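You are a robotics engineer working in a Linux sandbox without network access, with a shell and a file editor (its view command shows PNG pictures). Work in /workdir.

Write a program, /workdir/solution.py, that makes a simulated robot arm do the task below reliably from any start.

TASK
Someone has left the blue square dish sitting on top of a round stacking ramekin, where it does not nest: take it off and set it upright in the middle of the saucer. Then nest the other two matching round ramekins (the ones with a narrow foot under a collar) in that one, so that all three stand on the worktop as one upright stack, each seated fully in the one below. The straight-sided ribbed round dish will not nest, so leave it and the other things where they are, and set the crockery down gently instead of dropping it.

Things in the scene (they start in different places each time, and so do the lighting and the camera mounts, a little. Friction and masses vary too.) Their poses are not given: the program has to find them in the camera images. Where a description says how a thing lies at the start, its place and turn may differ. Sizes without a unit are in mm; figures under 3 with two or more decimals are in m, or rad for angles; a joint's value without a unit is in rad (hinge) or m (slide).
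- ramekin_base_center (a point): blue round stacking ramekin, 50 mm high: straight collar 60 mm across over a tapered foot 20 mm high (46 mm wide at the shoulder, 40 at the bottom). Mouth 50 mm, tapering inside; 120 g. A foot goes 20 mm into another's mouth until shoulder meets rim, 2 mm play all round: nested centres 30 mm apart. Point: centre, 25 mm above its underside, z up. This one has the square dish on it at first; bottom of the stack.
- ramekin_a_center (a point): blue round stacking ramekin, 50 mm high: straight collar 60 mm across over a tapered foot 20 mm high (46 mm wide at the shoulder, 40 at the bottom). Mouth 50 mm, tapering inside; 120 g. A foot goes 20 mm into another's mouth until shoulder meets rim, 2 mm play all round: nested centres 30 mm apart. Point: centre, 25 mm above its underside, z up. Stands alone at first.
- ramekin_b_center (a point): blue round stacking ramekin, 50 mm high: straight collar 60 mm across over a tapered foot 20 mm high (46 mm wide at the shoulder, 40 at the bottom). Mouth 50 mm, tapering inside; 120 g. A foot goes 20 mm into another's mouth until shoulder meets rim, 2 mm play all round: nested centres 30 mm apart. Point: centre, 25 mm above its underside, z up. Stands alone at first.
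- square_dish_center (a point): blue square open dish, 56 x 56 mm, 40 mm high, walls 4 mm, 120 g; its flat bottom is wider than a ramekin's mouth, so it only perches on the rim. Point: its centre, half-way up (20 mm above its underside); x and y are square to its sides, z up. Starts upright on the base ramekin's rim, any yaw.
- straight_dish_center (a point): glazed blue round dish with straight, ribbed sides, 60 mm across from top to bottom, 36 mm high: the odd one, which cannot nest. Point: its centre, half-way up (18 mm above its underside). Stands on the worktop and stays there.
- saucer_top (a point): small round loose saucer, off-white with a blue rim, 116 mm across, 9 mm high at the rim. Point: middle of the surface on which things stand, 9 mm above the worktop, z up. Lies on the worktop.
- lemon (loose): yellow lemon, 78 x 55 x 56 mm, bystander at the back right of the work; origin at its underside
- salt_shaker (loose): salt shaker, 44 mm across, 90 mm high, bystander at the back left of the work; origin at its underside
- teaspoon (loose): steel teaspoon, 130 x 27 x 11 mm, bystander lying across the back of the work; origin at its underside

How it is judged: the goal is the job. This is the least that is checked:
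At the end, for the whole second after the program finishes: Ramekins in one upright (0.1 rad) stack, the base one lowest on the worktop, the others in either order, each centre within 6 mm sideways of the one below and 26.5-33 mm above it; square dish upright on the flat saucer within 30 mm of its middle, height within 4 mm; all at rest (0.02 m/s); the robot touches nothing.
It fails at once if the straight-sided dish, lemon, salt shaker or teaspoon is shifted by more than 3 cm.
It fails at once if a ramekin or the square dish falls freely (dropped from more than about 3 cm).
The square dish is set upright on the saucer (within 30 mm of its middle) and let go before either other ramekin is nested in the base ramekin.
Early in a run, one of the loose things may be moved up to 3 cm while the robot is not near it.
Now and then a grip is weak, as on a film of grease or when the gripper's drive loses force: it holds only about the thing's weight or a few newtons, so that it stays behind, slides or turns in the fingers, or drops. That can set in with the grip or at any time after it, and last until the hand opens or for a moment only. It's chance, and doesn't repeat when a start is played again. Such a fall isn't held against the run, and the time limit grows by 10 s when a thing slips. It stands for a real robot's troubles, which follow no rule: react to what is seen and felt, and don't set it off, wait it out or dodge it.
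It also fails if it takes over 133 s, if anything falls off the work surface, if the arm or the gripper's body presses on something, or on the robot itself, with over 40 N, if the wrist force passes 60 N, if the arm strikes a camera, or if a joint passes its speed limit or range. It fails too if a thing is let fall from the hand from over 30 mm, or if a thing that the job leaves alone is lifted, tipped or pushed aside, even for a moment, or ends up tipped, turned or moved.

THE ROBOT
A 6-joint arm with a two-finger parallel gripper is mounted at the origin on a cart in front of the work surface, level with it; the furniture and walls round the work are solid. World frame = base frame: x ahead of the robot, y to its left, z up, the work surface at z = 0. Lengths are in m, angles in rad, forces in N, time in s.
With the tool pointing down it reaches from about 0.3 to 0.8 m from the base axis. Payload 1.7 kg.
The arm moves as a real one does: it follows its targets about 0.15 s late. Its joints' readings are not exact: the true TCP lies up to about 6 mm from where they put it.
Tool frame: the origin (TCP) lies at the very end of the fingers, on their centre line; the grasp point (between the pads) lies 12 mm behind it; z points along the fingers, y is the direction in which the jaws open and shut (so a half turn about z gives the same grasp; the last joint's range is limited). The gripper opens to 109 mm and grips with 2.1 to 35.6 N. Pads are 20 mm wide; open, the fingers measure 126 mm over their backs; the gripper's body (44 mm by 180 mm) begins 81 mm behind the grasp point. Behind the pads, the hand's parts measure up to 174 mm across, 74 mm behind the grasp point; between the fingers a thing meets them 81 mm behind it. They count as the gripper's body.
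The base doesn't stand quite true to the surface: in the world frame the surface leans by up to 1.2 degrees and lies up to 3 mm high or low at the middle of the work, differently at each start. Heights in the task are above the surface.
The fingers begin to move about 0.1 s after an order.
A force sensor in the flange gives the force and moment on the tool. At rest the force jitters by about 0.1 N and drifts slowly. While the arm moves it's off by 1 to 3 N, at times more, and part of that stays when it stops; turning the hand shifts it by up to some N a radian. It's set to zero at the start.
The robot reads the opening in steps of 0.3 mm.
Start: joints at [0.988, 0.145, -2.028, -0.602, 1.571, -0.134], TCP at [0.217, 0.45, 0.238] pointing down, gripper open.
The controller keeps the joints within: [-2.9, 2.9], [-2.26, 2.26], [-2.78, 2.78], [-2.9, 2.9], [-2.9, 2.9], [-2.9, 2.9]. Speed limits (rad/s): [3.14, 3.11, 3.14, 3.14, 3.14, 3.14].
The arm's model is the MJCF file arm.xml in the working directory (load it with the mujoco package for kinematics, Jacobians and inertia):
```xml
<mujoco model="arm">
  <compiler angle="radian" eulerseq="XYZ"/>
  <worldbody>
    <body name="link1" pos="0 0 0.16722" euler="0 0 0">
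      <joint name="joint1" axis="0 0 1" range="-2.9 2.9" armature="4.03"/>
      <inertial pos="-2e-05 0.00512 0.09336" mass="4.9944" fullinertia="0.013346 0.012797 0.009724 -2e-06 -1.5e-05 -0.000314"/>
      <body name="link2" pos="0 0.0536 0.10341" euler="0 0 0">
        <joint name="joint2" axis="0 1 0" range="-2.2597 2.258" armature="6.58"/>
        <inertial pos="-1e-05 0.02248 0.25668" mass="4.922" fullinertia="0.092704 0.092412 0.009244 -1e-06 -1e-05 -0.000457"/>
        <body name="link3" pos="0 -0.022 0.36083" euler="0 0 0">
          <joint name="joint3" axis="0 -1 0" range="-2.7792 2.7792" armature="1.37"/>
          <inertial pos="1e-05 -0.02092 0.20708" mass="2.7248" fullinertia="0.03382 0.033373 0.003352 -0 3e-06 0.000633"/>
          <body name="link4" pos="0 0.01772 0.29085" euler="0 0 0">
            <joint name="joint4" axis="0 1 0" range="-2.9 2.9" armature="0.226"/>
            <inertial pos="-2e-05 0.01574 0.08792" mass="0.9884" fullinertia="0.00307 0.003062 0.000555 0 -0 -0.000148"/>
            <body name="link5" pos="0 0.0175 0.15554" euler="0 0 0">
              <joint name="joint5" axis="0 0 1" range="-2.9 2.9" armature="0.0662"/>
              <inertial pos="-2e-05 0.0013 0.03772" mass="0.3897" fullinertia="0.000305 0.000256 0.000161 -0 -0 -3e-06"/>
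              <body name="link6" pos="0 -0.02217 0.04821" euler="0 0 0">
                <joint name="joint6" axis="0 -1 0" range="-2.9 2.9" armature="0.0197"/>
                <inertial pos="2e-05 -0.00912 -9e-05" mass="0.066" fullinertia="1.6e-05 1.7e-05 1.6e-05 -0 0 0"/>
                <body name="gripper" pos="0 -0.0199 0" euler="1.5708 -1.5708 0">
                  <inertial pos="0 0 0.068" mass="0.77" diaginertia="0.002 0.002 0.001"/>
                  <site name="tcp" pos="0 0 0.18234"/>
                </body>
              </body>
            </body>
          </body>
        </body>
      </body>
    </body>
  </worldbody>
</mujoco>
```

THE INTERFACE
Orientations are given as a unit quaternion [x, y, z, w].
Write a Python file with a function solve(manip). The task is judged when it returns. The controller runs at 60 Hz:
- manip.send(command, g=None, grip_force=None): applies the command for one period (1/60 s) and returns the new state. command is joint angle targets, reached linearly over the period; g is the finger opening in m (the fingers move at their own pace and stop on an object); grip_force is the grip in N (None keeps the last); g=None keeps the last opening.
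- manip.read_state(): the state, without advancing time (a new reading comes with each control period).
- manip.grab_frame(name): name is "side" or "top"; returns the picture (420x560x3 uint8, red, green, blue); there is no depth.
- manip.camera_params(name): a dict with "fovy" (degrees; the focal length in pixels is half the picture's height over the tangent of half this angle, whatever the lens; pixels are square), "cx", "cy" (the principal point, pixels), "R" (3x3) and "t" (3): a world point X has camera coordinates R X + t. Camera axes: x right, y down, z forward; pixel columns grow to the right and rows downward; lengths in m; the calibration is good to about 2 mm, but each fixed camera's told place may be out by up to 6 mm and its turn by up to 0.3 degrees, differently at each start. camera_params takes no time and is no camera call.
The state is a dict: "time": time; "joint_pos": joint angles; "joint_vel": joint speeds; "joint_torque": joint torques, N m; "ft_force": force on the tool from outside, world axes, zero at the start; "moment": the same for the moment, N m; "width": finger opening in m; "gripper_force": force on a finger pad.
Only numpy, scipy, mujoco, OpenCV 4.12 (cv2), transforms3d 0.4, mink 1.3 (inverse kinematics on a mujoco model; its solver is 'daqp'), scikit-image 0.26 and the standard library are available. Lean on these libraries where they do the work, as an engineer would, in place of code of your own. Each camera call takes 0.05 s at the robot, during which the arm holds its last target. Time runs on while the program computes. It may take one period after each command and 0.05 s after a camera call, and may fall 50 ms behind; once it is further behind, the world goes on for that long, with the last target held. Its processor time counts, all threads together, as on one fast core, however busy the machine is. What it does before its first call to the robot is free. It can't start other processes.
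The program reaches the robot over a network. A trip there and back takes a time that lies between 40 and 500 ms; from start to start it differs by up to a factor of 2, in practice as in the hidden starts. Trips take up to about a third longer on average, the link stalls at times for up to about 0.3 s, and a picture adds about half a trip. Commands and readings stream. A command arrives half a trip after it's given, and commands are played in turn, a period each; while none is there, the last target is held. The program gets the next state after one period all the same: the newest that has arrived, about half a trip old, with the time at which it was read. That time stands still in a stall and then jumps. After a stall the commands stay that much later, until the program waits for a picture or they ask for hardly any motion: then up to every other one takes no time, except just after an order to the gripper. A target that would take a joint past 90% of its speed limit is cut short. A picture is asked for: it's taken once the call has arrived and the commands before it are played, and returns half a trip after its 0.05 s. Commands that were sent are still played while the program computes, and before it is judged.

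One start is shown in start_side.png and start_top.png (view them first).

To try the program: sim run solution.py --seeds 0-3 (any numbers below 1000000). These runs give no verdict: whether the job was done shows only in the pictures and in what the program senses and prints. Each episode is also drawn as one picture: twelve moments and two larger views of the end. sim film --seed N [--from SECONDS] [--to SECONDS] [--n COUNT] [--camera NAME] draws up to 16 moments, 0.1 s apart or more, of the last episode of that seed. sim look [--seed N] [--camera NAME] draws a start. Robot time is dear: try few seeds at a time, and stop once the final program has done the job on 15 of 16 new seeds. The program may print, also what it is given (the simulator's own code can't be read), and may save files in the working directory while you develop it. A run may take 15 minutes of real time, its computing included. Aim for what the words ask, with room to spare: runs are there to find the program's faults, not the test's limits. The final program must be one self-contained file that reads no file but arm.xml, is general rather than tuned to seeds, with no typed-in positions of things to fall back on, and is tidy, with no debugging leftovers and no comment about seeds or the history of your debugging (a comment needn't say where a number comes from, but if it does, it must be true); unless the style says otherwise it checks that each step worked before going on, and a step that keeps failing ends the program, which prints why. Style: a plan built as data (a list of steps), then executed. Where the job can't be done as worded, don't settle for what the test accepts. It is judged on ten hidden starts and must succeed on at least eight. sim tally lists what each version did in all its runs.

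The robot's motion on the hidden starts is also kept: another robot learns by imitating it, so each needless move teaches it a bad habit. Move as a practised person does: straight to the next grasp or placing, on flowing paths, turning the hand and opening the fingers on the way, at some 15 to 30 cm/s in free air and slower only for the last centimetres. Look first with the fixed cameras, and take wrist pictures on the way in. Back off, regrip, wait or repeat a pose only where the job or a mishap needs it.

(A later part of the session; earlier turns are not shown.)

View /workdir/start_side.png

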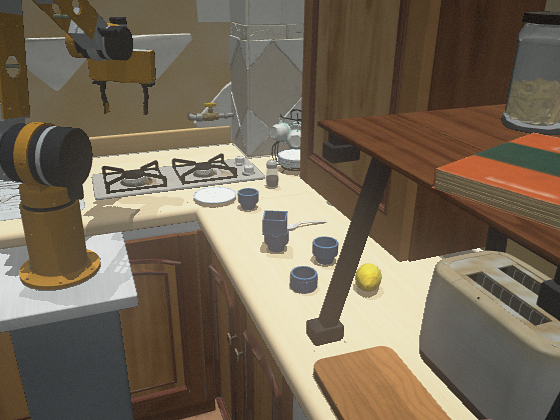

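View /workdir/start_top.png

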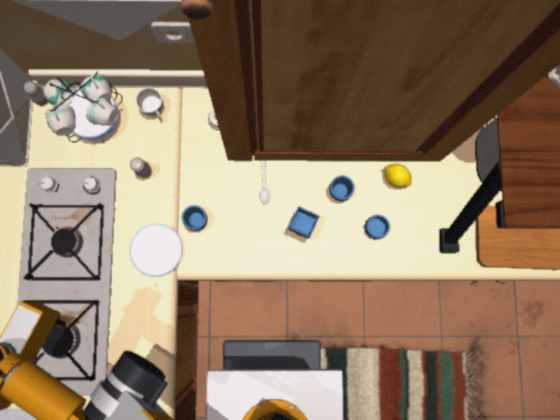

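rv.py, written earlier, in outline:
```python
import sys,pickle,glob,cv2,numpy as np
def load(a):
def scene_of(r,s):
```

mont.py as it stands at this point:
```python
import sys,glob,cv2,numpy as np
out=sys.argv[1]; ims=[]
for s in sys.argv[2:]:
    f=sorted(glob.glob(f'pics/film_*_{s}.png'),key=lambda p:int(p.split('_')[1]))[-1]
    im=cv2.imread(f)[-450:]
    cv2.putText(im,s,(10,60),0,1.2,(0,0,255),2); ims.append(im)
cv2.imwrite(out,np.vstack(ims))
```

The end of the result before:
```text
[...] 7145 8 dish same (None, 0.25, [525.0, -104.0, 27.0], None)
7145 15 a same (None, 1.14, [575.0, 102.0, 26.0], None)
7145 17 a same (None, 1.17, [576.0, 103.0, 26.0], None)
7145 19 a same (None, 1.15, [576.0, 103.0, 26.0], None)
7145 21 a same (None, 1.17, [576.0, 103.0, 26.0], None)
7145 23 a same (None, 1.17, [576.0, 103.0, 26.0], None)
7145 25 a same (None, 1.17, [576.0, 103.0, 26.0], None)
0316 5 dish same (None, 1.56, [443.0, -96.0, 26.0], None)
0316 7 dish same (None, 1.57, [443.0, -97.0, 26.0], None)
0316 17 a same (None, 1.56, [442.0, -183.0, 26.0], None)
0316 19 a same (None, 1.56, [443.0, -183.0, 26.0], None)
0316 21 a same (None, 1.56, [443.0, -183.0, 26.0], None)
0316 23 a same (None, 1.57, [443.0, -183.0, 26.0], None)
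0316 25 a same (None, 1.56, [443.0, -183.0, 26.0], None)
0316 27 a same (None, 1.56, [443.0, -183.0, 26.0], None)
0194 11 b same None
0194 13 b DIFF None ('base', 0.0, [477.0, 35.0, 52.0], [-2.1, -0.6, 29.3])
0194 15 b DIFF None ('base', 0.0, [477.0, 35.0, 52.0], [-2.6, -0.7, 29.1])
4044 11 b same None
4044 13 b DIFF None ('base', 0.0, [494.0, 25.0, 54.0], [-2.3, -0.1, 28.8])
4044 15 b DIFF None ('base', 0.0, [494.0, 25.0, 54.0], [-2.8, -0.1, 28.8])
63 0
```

```bash
cd /workdir && cat > mont.py <<'E'
import sys,glob,cv2,numpy as np
out=sys.argv[1]; ims=[]
for s in sys.argv[2:]:
    f=sorted(glob.glob(f'pics/film_*_{s}.png'),key=lambda p:int(p.split('_')[1]))[-1]
    im=cv2.imread(f)[-450:]
    im=np.hstack([im[130:380,110:520],im[130:380,780:1070]]).copy()
    cv2.putText(im,s,(5,25),0,.8,(0,0,255),2); ims.append(im)
if len(ims)%2: ims.append(ims[0]*0)
cv2.imwrite(out,cv2.resize(np.vstack([np.hstack(ims[i:i+2]) for i in range(0,len(ims),2)]),None,fx=1.3,fy=1.3,interpolation=cv2.INTER_CUBIC))
E
python mont.py e1.png 100 101 102 103 104 105 106 107; sim run solution.py --seeds 109-110 | head -12; python mont.py e2.png 108 109 110 111 112 113 114 115
```

View /workdir/e1.png

View /workdir/e2.png

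```text
seed 109: ran (28.64 s, 0.08 s of it while the program computed)
  peaks (forces smoothed over 0.04 s; joint_speed as a share of its limit): {'wrist_N': 9.02, 'joint_speed': 0.49}
  printed:
    Done: the dish is on the saucer and the ramekins are nested.
seed 110: ran (32.82 s, 0.15 s of it while the program computed)
  peaks (forces smoothed over 0.04 s; joint_speed as a share of its limit): {'wrist_N': 10.02, 'joint_speed': 0.26}
  printed:
    Done: the dish is on the saucer and the ramekins are nested.
seed 109 drawn, picture: /workdir/pics/film_74_109.png
seed 110 drawn, picture: /workdir/pics/film_74_110.png
2 run
```

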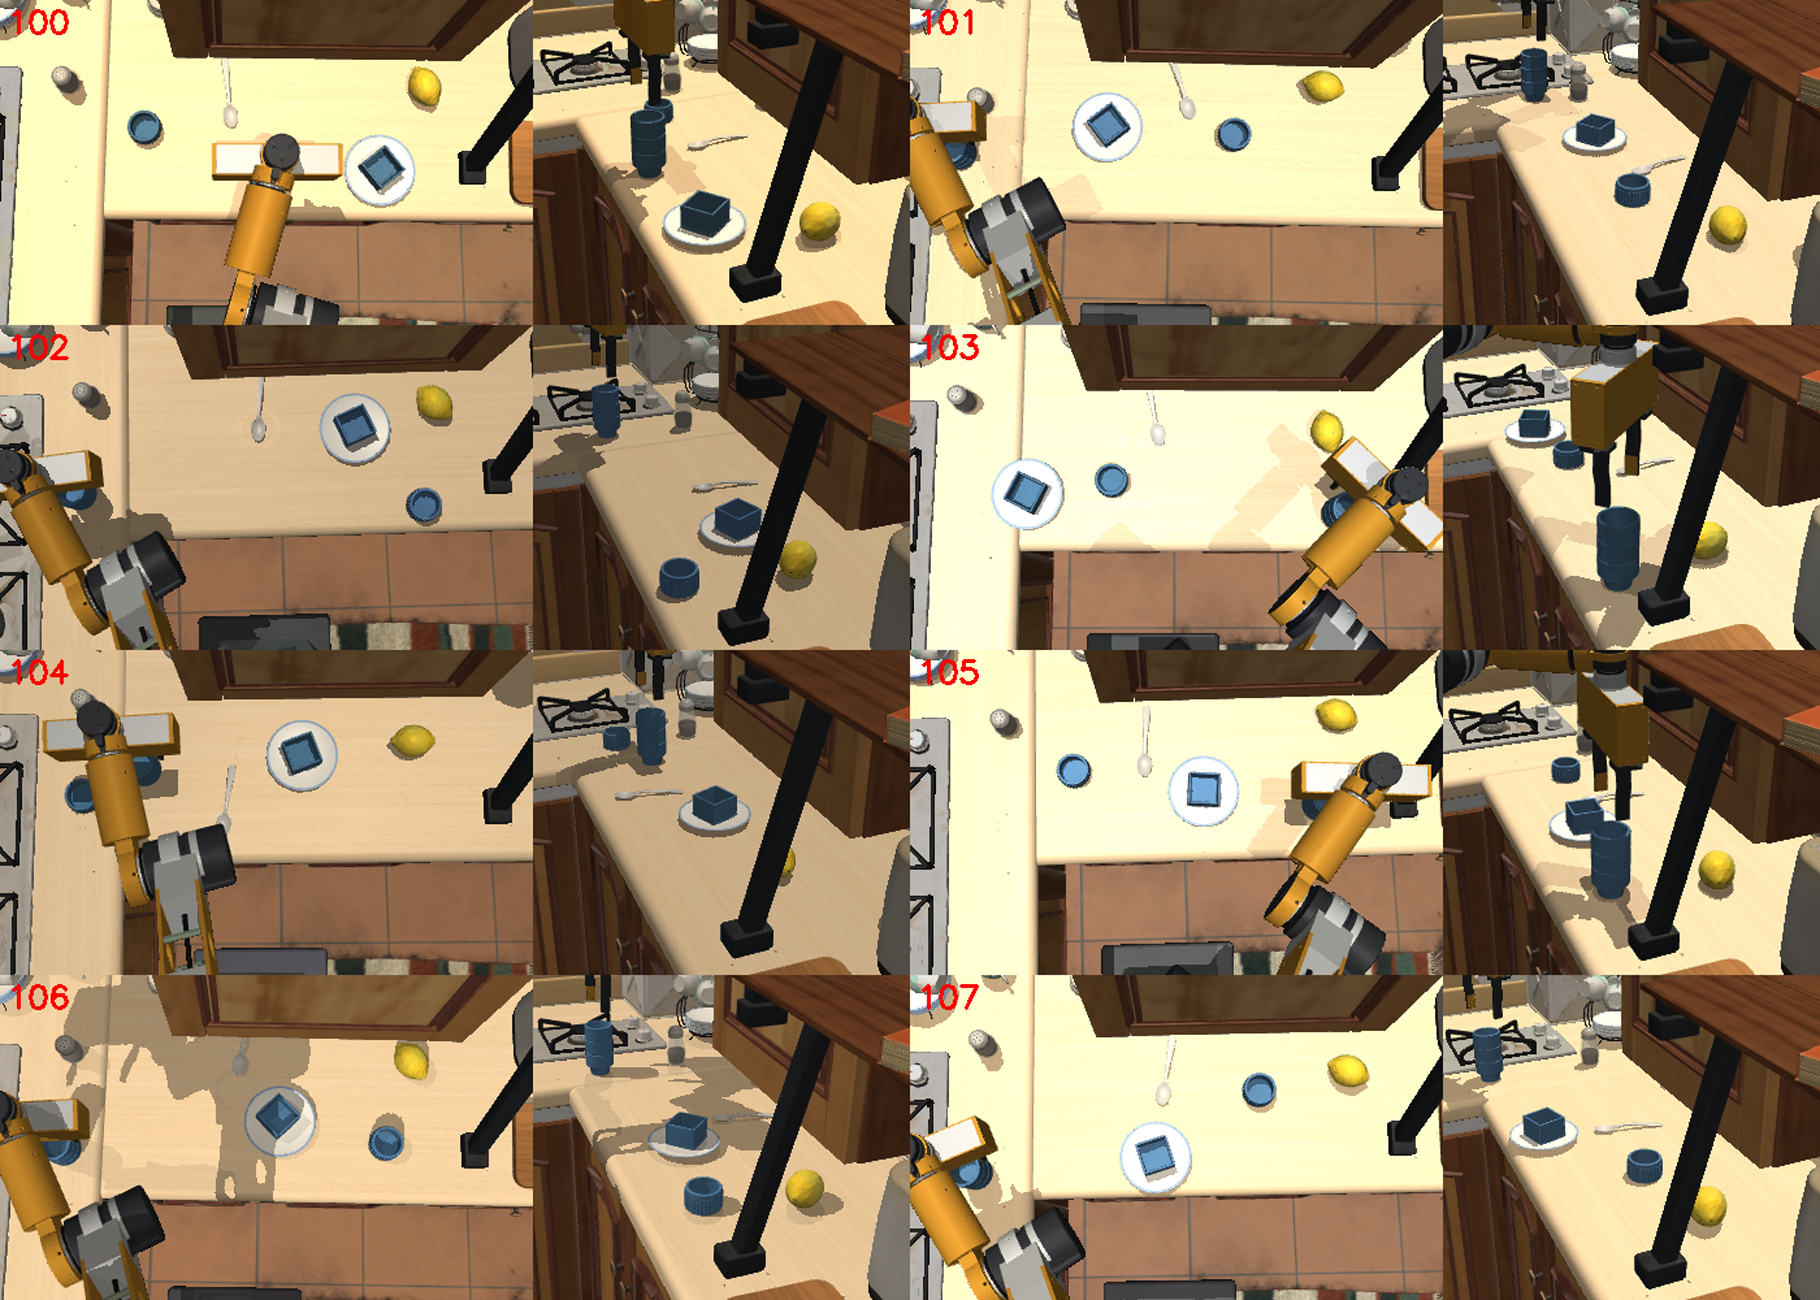

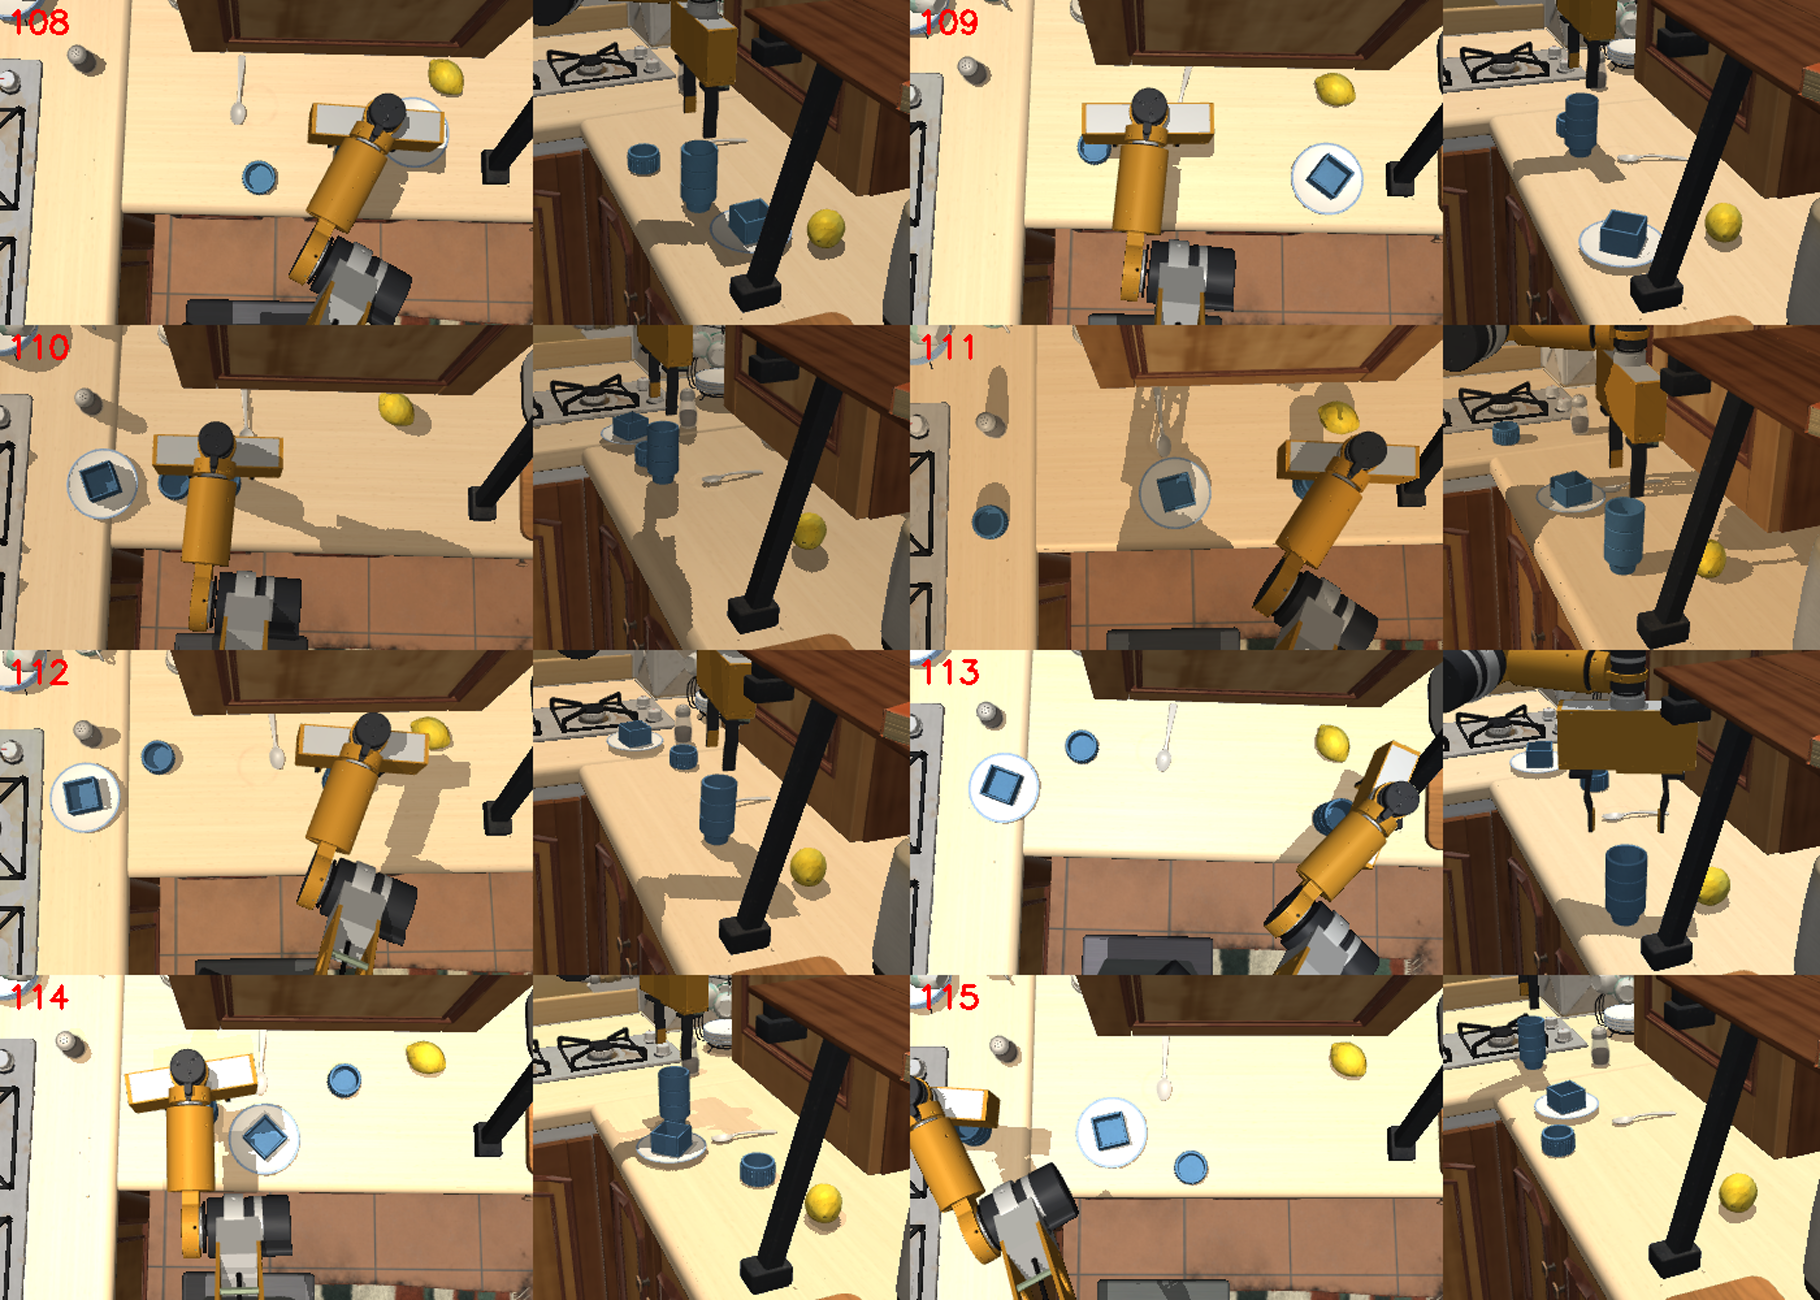

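View /workdir/pics/film_62_104.png

```bash
cd /workdir && awk 'length>120{print FNR}' solution.py; sim run solution.py --seeds 200-207 2>&1 | grep -v drawn
```

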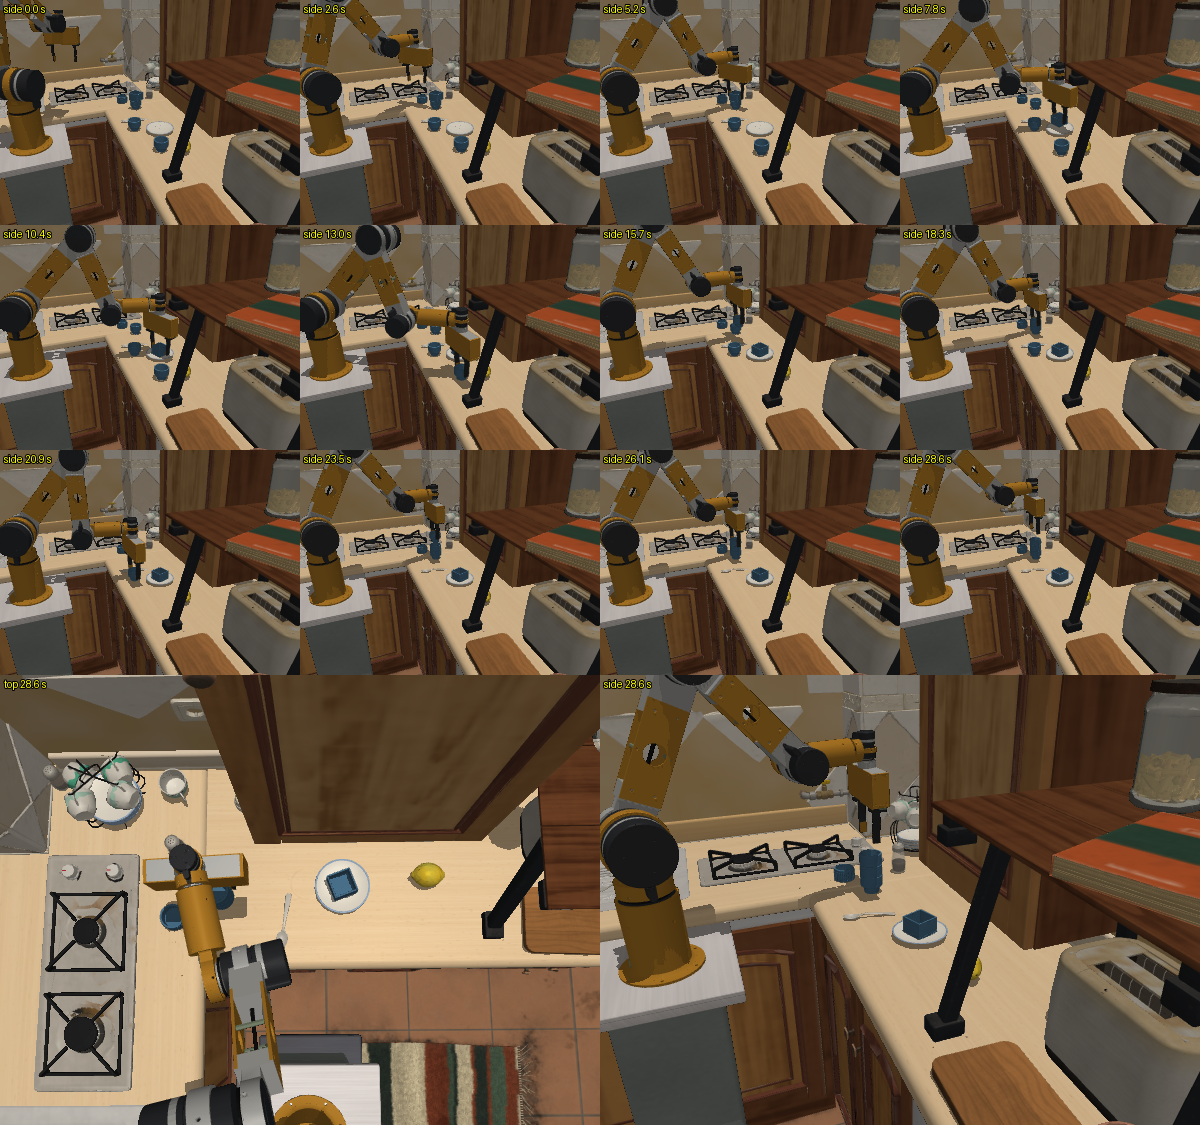

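```text
seed 200: ran (27.12 s, 0.07 s of it while the program computed)
  peaks (forces smoothed over 0.04 s; joint_speed as a share of its limit): {'wrist_N': 11.97, 'joint_speed': 0.26}
  printed:
    Done: the dish is on the saucer and the ramekins are nested.
seed 201: ran (32.04 s, 0.08 s of it while the program computed)
  peaks (forces smoothed over 0.04 s; joint_speed as a share of its limit): {'wrist_N': 12.55, 'joint_speed': 0.46}
  printed:
    Done: the dish is on the saucer and the ramekins are nested.
seed 202: ran (29.25 s, 0.1 s of it while the program computed)
  peaks (forces smoothed over 0.04 s; joint_speed as a share of its limit): {'wrist_N': 9.37, 'joint_speed': 0.28}
  printed:
    Done: the dish is on the saucer and the ramekins are nested.
seed 203: ran (28.67 s, 0.08 s of it while the program computed)
  peaks (forces smoothed over 0.04 s; joint_speed as a share of its limit): {'wrist_N': 6.89, 'joint_speed': 0.2}
  printed:
    Done: the dish is on the saucer and the ramekins are nested.
seed 204: ran (29.57 s, 0.07 s of it while the program computed)
  peaks (forces smoothed over 0.04 s; joint_speed as a share of its limit): {'wrist_N': 6.34, 'joint_speed': 0.48}
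  printed:
    Done: the dish is on the saucer and the ramekins are nested.
seed 205: ran (36.75 s, 1.23 s of it while the program computed)
  peaks (forces smoothed over 0.04 s; joint_speed as a share of its limit): {'wrist_N': 6.66, 'joint_speed': 0.38}
  printed:
    21.9 s, carry (ramekin B onto ramekin A): it slipped out of the fingers
    Done: the dish is on the saucer and the ramekins are nested.
seed 206: ran (31.77 s, 0.09 s of it while the program computed)
  peaks (forces smoothed over 0.04 s; joint_speed as a share of its limit): {'wrist_N': 9.66, 'joint_speed': 0.21}
  printed:
    Done: the dish is on the saucer and the ramekins are nested.
seed 207: ran (27.92 s, 0.14 s of it while the program computed)
  peaks (forces smoothed over 0.04 s; joint_speed as a share of its limit): {'wrist_N': 5.76, 'joint_speed': 0.23}
  printed:
    Done: the dish is on the saucer and the ramekins are nested.
8 run
```

```bash
cd /workdir && ls pics | sed 's/[0-9]\+/N/g' | sort | uniq -c; cat tl2.py
```

```bash
cd /workdir && sim run solution.py --seeds 208-215 2>&1 | grep -v drawn
```

```text
     68 film_N_N.png
      6 look_N.png
      1 part_N_N.png
from rv import *
from dev import D
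import time
# survey on every recorded start; compare with the naming the finished run ended up using
R=[pickle.load(open(f,'rb')) for f in sorted(glob.glob('data/r_*'))]
for r in R:
    cams={c:Camera(r['par'][c]) for c in('top','side')};t=time.process_time();sc=survey(cams,{n:Picture(im) for n,im,_ in r['frames'][:2]},None);t=time.process_time()-t
    old=scene_of(r,r['ev'][0][1])
    print('%.1f/%.1f/%d'%(1e3*np.linalg.norm(sc.centre('ribbed')-old.centre('ribbed')),1e3*np.linalg.norm(sc.centre('dish')-old.centre('dish')),len(sc.bystanders)),end=' ')
print(t)
```

```text
seed 208: ran (27.74 s, 0.08 s of it while the program computed)
  peaks (forces smoothed over 0.04 s; joint_speed as a share of its limit): {'wrist_N': 7.2, 'joint_speed': 0.3}
  printed:
    Done: the dish is on the saucer and the ramekins are nested.
seed 209: ran (30.77 s, 0.08 s of it while the program computed)
  peaks (forces smoothed over 0.04 s; joint_speed as a share of its limit): {'wrist_N': 9.69, 'joint_speed': 0.2}
  printed:
    Done: the dish is on the saucer and the ramekins are nested.
seed 210: ran (31.97 s, 0.08 s of it while the program computed)
  peaks (forces smoothed over 0.04 s; joint_speed as a share of its limit): {'wrist_N': 7.77, 'joint_speed': 0.2}
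  printed:
    Done: the dish is on the saucer and the ramekins are nested.
seed 211: ran (29.37 s, 0.17 s of it while the program computed)
  peaks (forces smoothed over 0.04 s; joint_speed as a share of its limit): {'wrist_N': 7.36, 'joint_speed': 0.28}
  printed:
    Done: the dish is on the saucer and the ramekins are nested.
seed 212: ran (30.15 s, 0.07 s of it while the program computed)
  peaks (forces smoothed over 0.04 s; joint_speed as a share of its limit): {'wrist_N': 8.81, 'joint_speed': 0.28}
  printed:
    Done: the dish is on the saucer and the ramekins are nested.
seed 213: ran (30.23 s, 0.09 s of it while the program computed)
  peaks (forces smoothed over 0.04 s; joint_speed as a share of its limit): {'wrist_N': 7.15, 'joint_speed': 0.28}
  printed:
    Done: the dish is on the saucer and the ramekins are nested.
seed 214: ran (29.28 s, 0.09 s of it while the program computed)
  peaks (forces smoothed over 0.04 s; joint_speed as a share of its limit): {'wrist_N': 6.33, 'joint_speed': 0.22}
  printed:
    Done: the dish is on the saucer and the ramekins are nested.
seed 215: ran (30.22 s, 0.08 s of it while the program computed)
  peaks (forces smoothed over 0.04 s; joint_speed as a share of its limit): {'wrist_N': 14.03, 'joint_speed': 0.3}
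  printed:
    Done: the dish is on the saucer and the ramekins are nested.
8 run
```

```bash
cd /workdir && python mont.py e1.png 200 201 202 203 204 205 206 207; python mont.py e2.png 208 209 210 211 212 213 214 215; cat dev.py; ls . data look* 2>/dev/null | head -120 | tr '\n' ' '; sim tally
```

View /workdir/e1.png

View /workdir/e2.png

```text
import cv2,numpy as np,pickle,glob
D=[pickle.load(open(f,'rb')) for f in sorted(glob.glob('data/c_*'))]
def ray(p,u,v):
    f=210/np.tan(np.radians(p['fovy'])/2); d=p['R'].T@np.array([(u-p['cx'])/f,(v-p['cy'])/f,1]); return -p['R'].T@p['t'],d/np.linalg.norm(d)
def tri(par,t,s):
    A=0;b=0
    for c,uv in(('top',t),('side',s)):
        o,d=ray(par[c],*uv); M=np.eye(3)-np.outer(d,d);A=A+M;b=b+M@o
    X=np.linalg.solve(A,b); return X.round(3),np.linalg.norm(M@(X-o)).round(4)
def at(p,uv,z):
    o,d=ray(p,*uv); return (o+d*(z-o[2])/d[2]).round(3)
.: S.pkl arm.xml build.sh cap.py capcal.py d1.py d2.py d3.py d4.py data dev.py devrun.py droprun.py e1.png e2.png e3.png e4.png ed.py looks m1.png m2.png m_side.png m_top.png mont.py old_solution.txt pics probe.py replay.py rv.py sh.py solution.py src start_side.png start_top.png tc.py tc2.py tl.py tl2.py ts.py tv.py  data: c_1799216910663702934.pkl c_1799216915148330366.pkl c_1799216955033404260.pkl c_1799216969201919350.pkl c_1799216980679709186.pkl c_1799216995514646641.pkl c_1799217009708576813.pkl c_1799217027089518874.pkl c_1799217044846161608.pkl c_1799217063533312772.pkl c_1799217080441137365.pkl c_1799217099457358902.pkl c_1799217115861738419.pkl c_1799217132825328766.pkl c_1799217147780177700.pkl c_1799217166035113574.pkl p_1799217408987577418.pkl r_1799218292588001784.pkl r_1799218633709623718.pkl r_1799218652786882557.pkl r_1799218657111907123.pkl r_1799218895564664946.pkl r_1799218896917943231.pkl r_1799218915735901913.pkl r_1799218929036690976.pkl r_1799219037447886748.pkl r_1799219135893692543.pkl r_1799219500146222233.pkl r_1799219563850912467.pkl r_1799219627289593232.pkl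 r_1799219696990699656.pkl r_1799220025934658968.pkl r_1799220089983364983.pkl r_1799220105910472295.pkl r_1799220121687693523.pkl r_1799220297112121971.pkl r_1799220311526343928.pkl r_1799220317920124989.pkl r_1799220343531184319.pkl r_1799220442182815218.pkl r_1799220442593984504.pkl r_1799220468900915340.pkl r_1799220477207089039.pkl r_1799220593937399103.pkl r_1799220611159630787.pkl r_1799220638311615474.pkl r_1799220648841857612.pkl r_1799221586222315724.pkl r_1799221708727959609.pkl r_1799221829125943496.pkl r_1799221969498886799.pkl r_1799221993527890926.pkl r_1799222002842137145.pkl r_1799222023644110316.pkl r_1799223662993950194.pkl r_1799223664376424044.pkl  looks: top_1000.png top_1001.png top_1002.png top_1003.png top_1004.png top_1005.png top_1006.png top_1007.png top_1008.png top_1009.png top_1010.png top_1011.png top_1012.png top_1013.png top_1014.png top_1015.png top_1016.png top_1017.png top_1018.png versions 1-2: 16 runs
version 3, probe.py: 1 runs, on seeds 1; peak wrist force 1 N, highest fall 0 mm, largest shift of a thing to be left alone 0 mm
version 4, devrun.py: 1 runs, on seeds 1; peak wrist force 10 N, highest fall 0 mm, largest shift of a thing to be left alone 0 mm
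version 5, devrun.py: 3 runs, on seeds 0-2; peak wrist force 12 N, highest fall 0 mm, largest shift of a thing to be left alone 0 mm
version 6, devrun.py: 6 runs, on seeds 3-8; peak wrist force 23 N, highest fall 0 mm, largest shift of a thing to be left alone 0 mm
version 7, droprun.py: 4 runs, on seeds 20-23; peak wrist force 49 N, highest fall 47 mm, largest shift of a thing to be left alone 18 mm
version 8, droprun.py: 4 runs, on seeds 20-23; peak wrist force 16 N, highest fall 43 mm, largest shift of a thing to be left alone 0 mm
version 9, devrun.py: 12 runs, on seeds 30-41; peak wrist force 15 N, highest fall 0 mm, largest shift of a thing to be left alone 0 mm
version 10, devrun.py: 3 runs, on seeds 1022,1030-1031; peak wrist force 8 N, highest fall 0 mm, largest shift of a thing to be left alone 0 mm
version 11, droprun.py: 4 runs, on seeds 50-53; peak wrist force 15 N, highest fall 44 mm, largest shift of a thing to be left alone 10 mm
version 12, solution.py: 16 runs, on seeds 100-115; peak wrist force 21 N, highest fall 0 mm, largest shift of a thing to be left alone 0 mm
version 13, devrun.py: 2 runs, on seeds 109-110; peak wrist force 9 N, highest fall 0 mm, largest shift of a thing to be left alone 0 mm
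version 14, solution.py as it stands: 18 runs, on seeds 109-110,200-215; peak wrist force 14 N, highest fall 0 mm, largest shift of a thing to be left alone 0 mm
```

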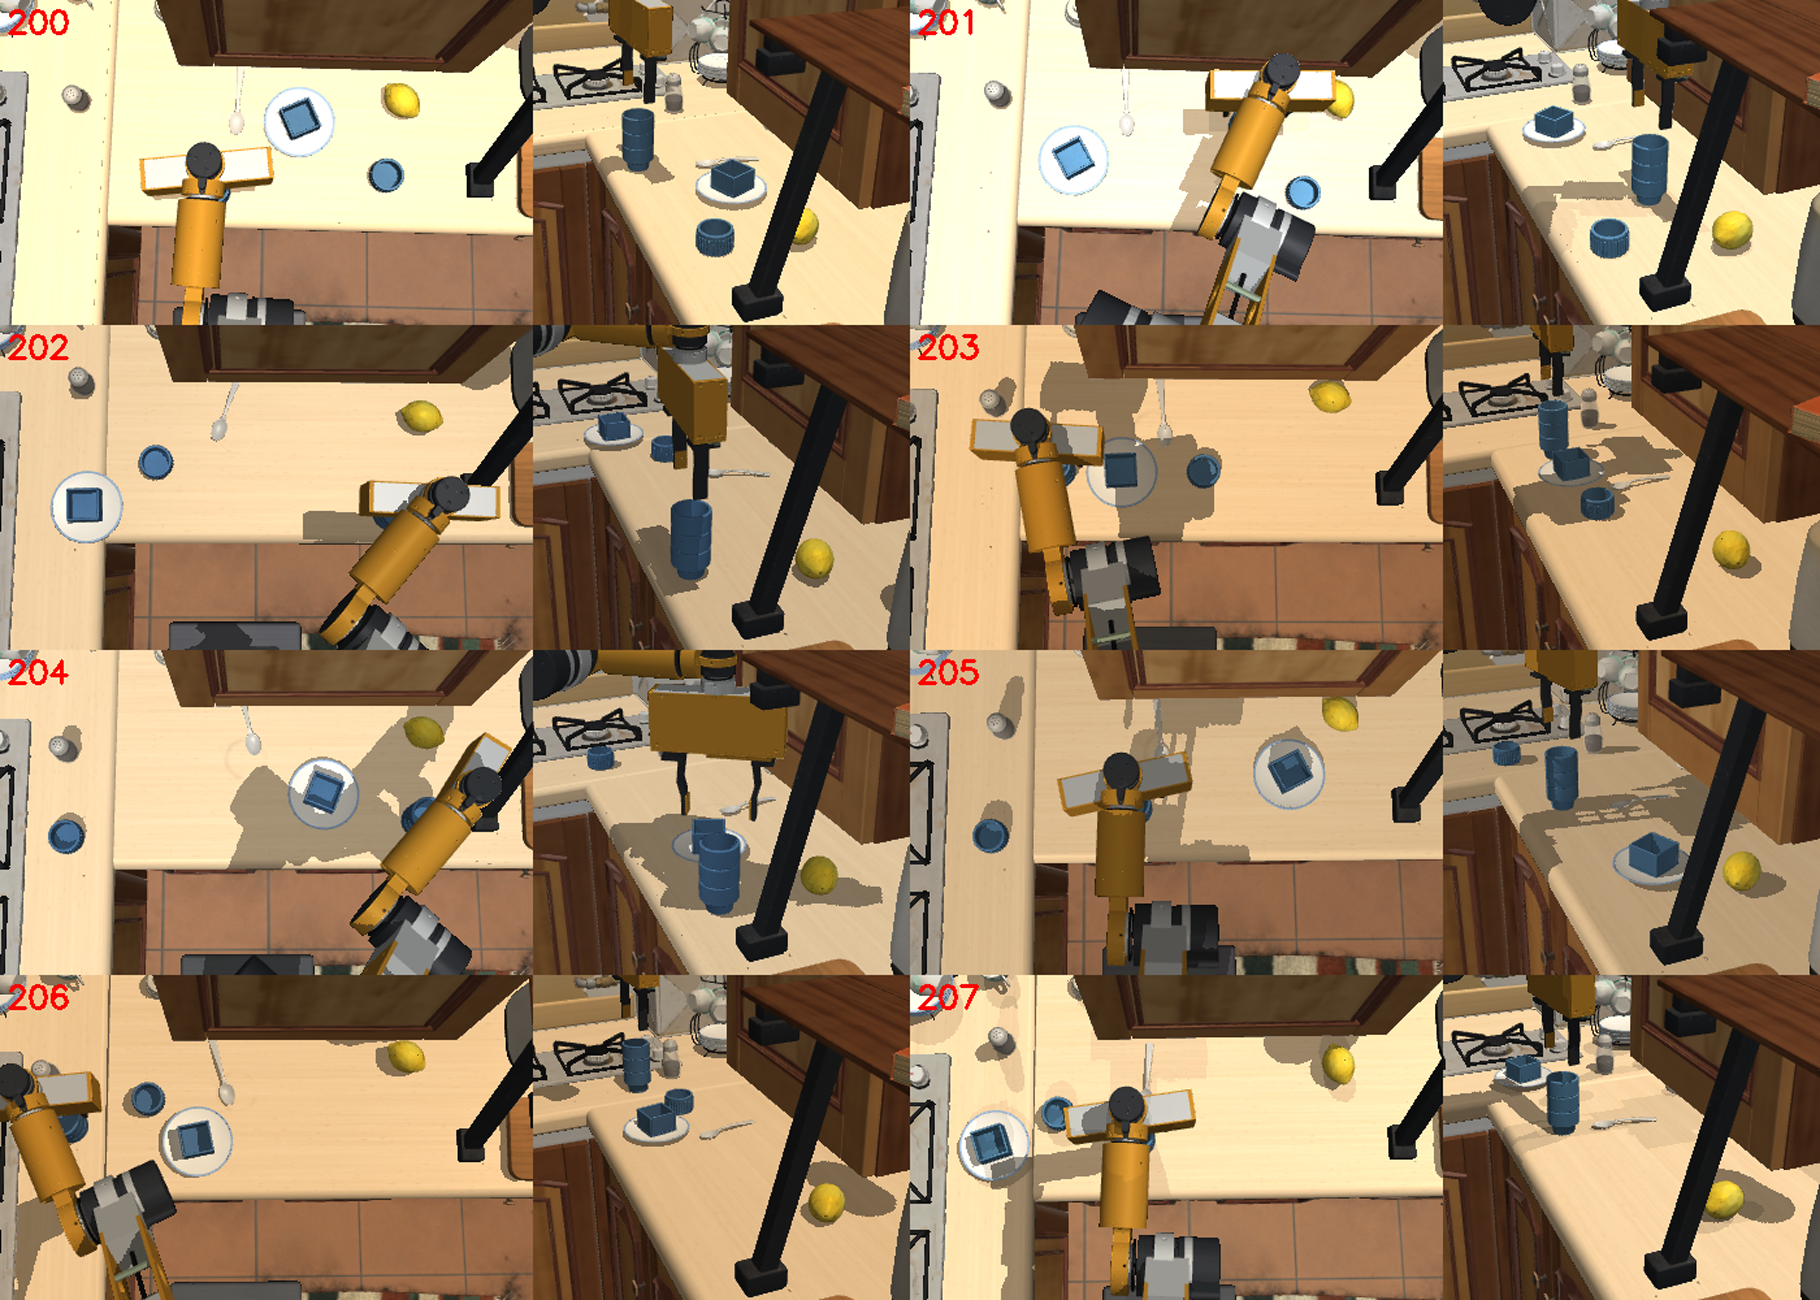

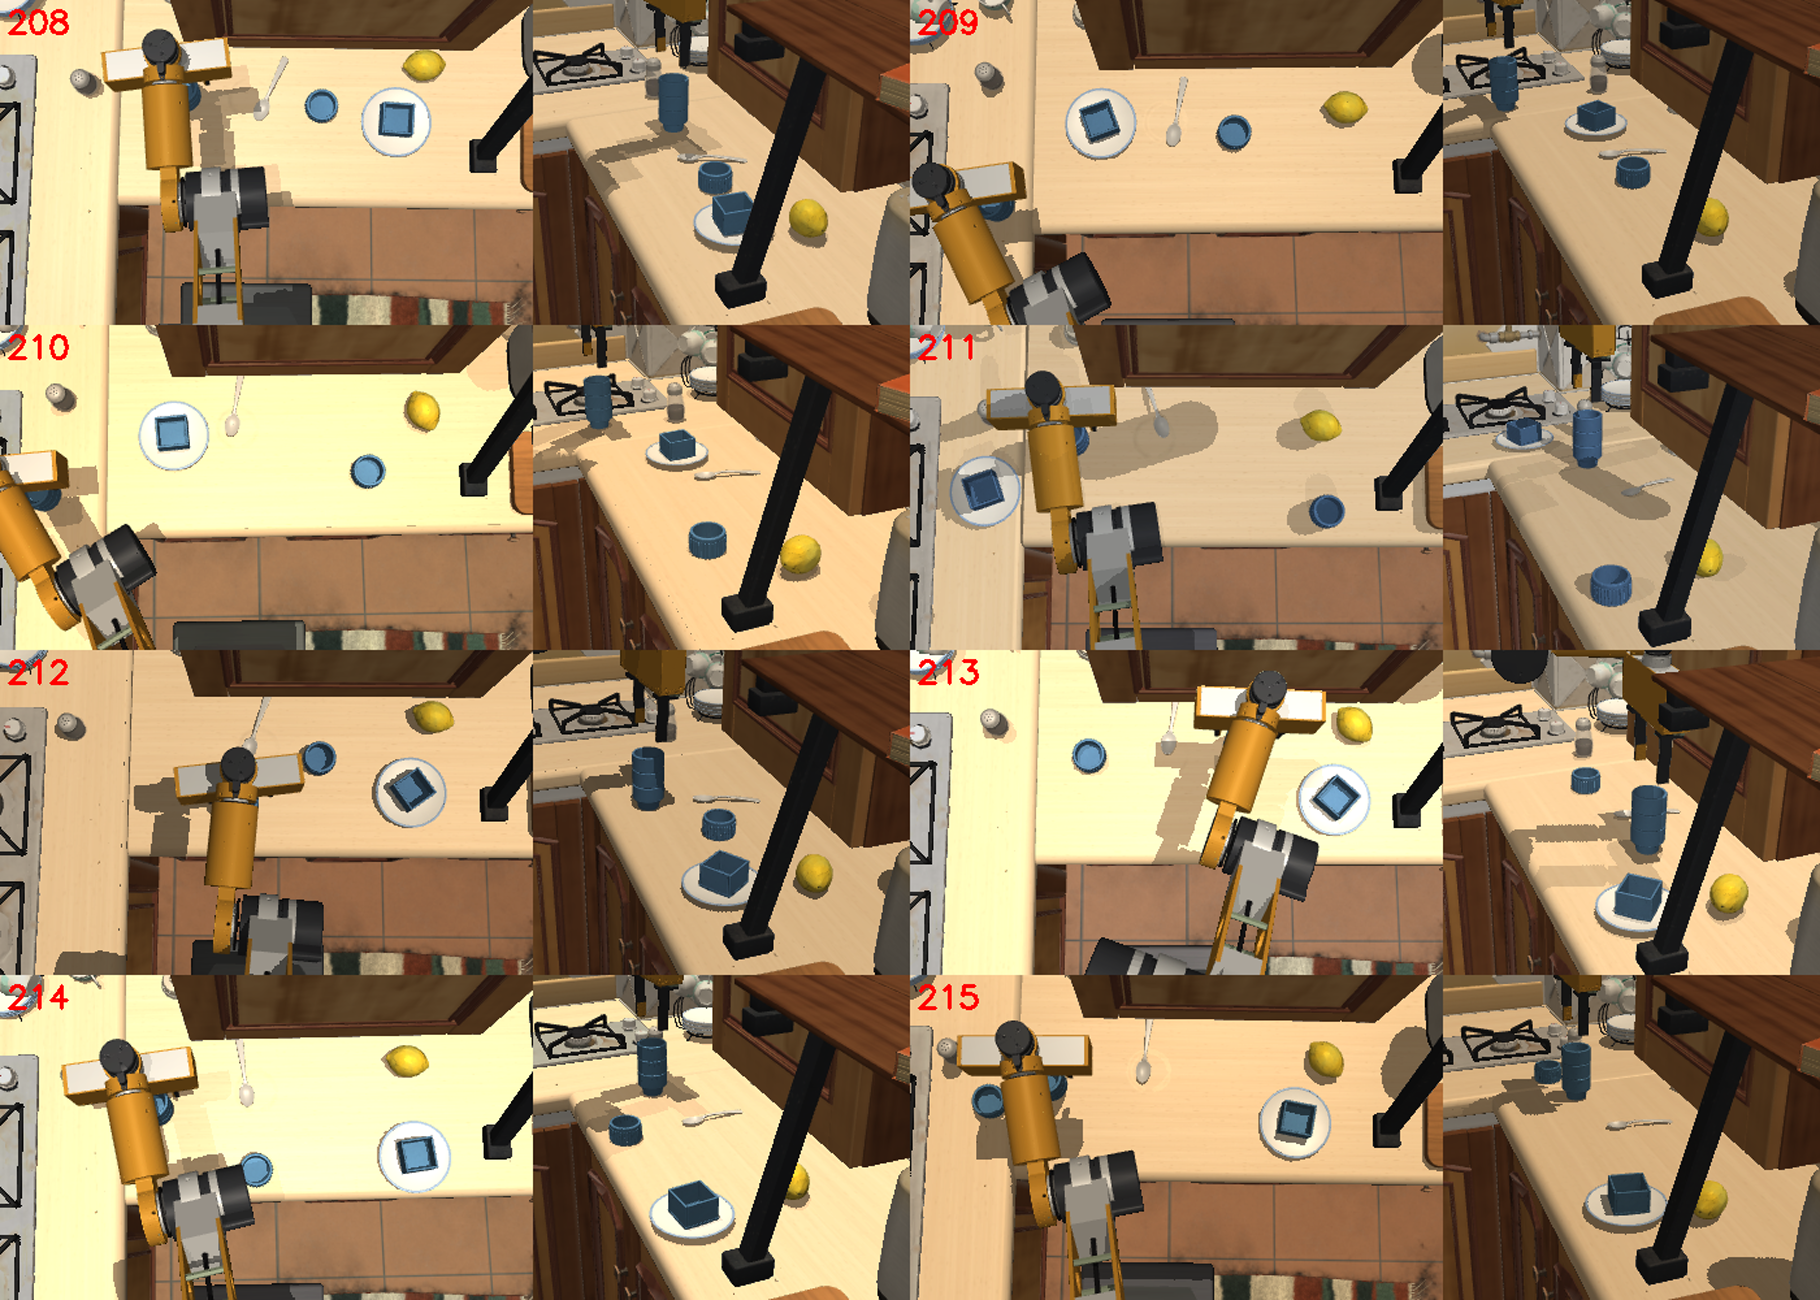

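```bash
cd /workdir && cat > d5.py <<'E'
from rv import *
r=load('-1'); cam=Camera(r['par']['top'])
X=[];acc=[]
for f in sorted(glob.glob('looks/top_*.png')):
    im=cv2.imread(f); im=cv2.resize(im,(560,420)) if im.shape[:2]!=(420,560) else im
    acc.append(im); P=Picture(im[...,::-1].copy())
    b,g,rr=[im[...,i].astype(float) for i in range(3)]
    m=np.uint8((b<0.45*g)&(g>0.72*rr)&(rr>110))*work_area(cam,(420,560))
    bl=blobs(m,100); X.append(cam.at_height(bl[0].mean(0),.028)[:2] if bl else [np.nan]*2)
X=np.array(X); print(len(X),np.isnan(X[:,0]).sum(),np.nanmin(X,0),np.nanmax(X,0),np.sort(X[:,0])[:5]*1e3)
T=[a[120:300,100:190] for a in acc]
cv2.imwrite('m1.png',np.vstack([np.hstack(T[i:i+16]) for i in range(0,80,16)]))
E
python d5.py; cmp <(cat src/[a-e]_*.py) solution.py && grep -n -i "seed\|debug\|open(" solution.py
```

View /workdir/m1.png

```text
80 0 [ 0.46 -0.37] [ 0.65 -0.15] [460.82 556.86 560.53 562.94 566.17]
```

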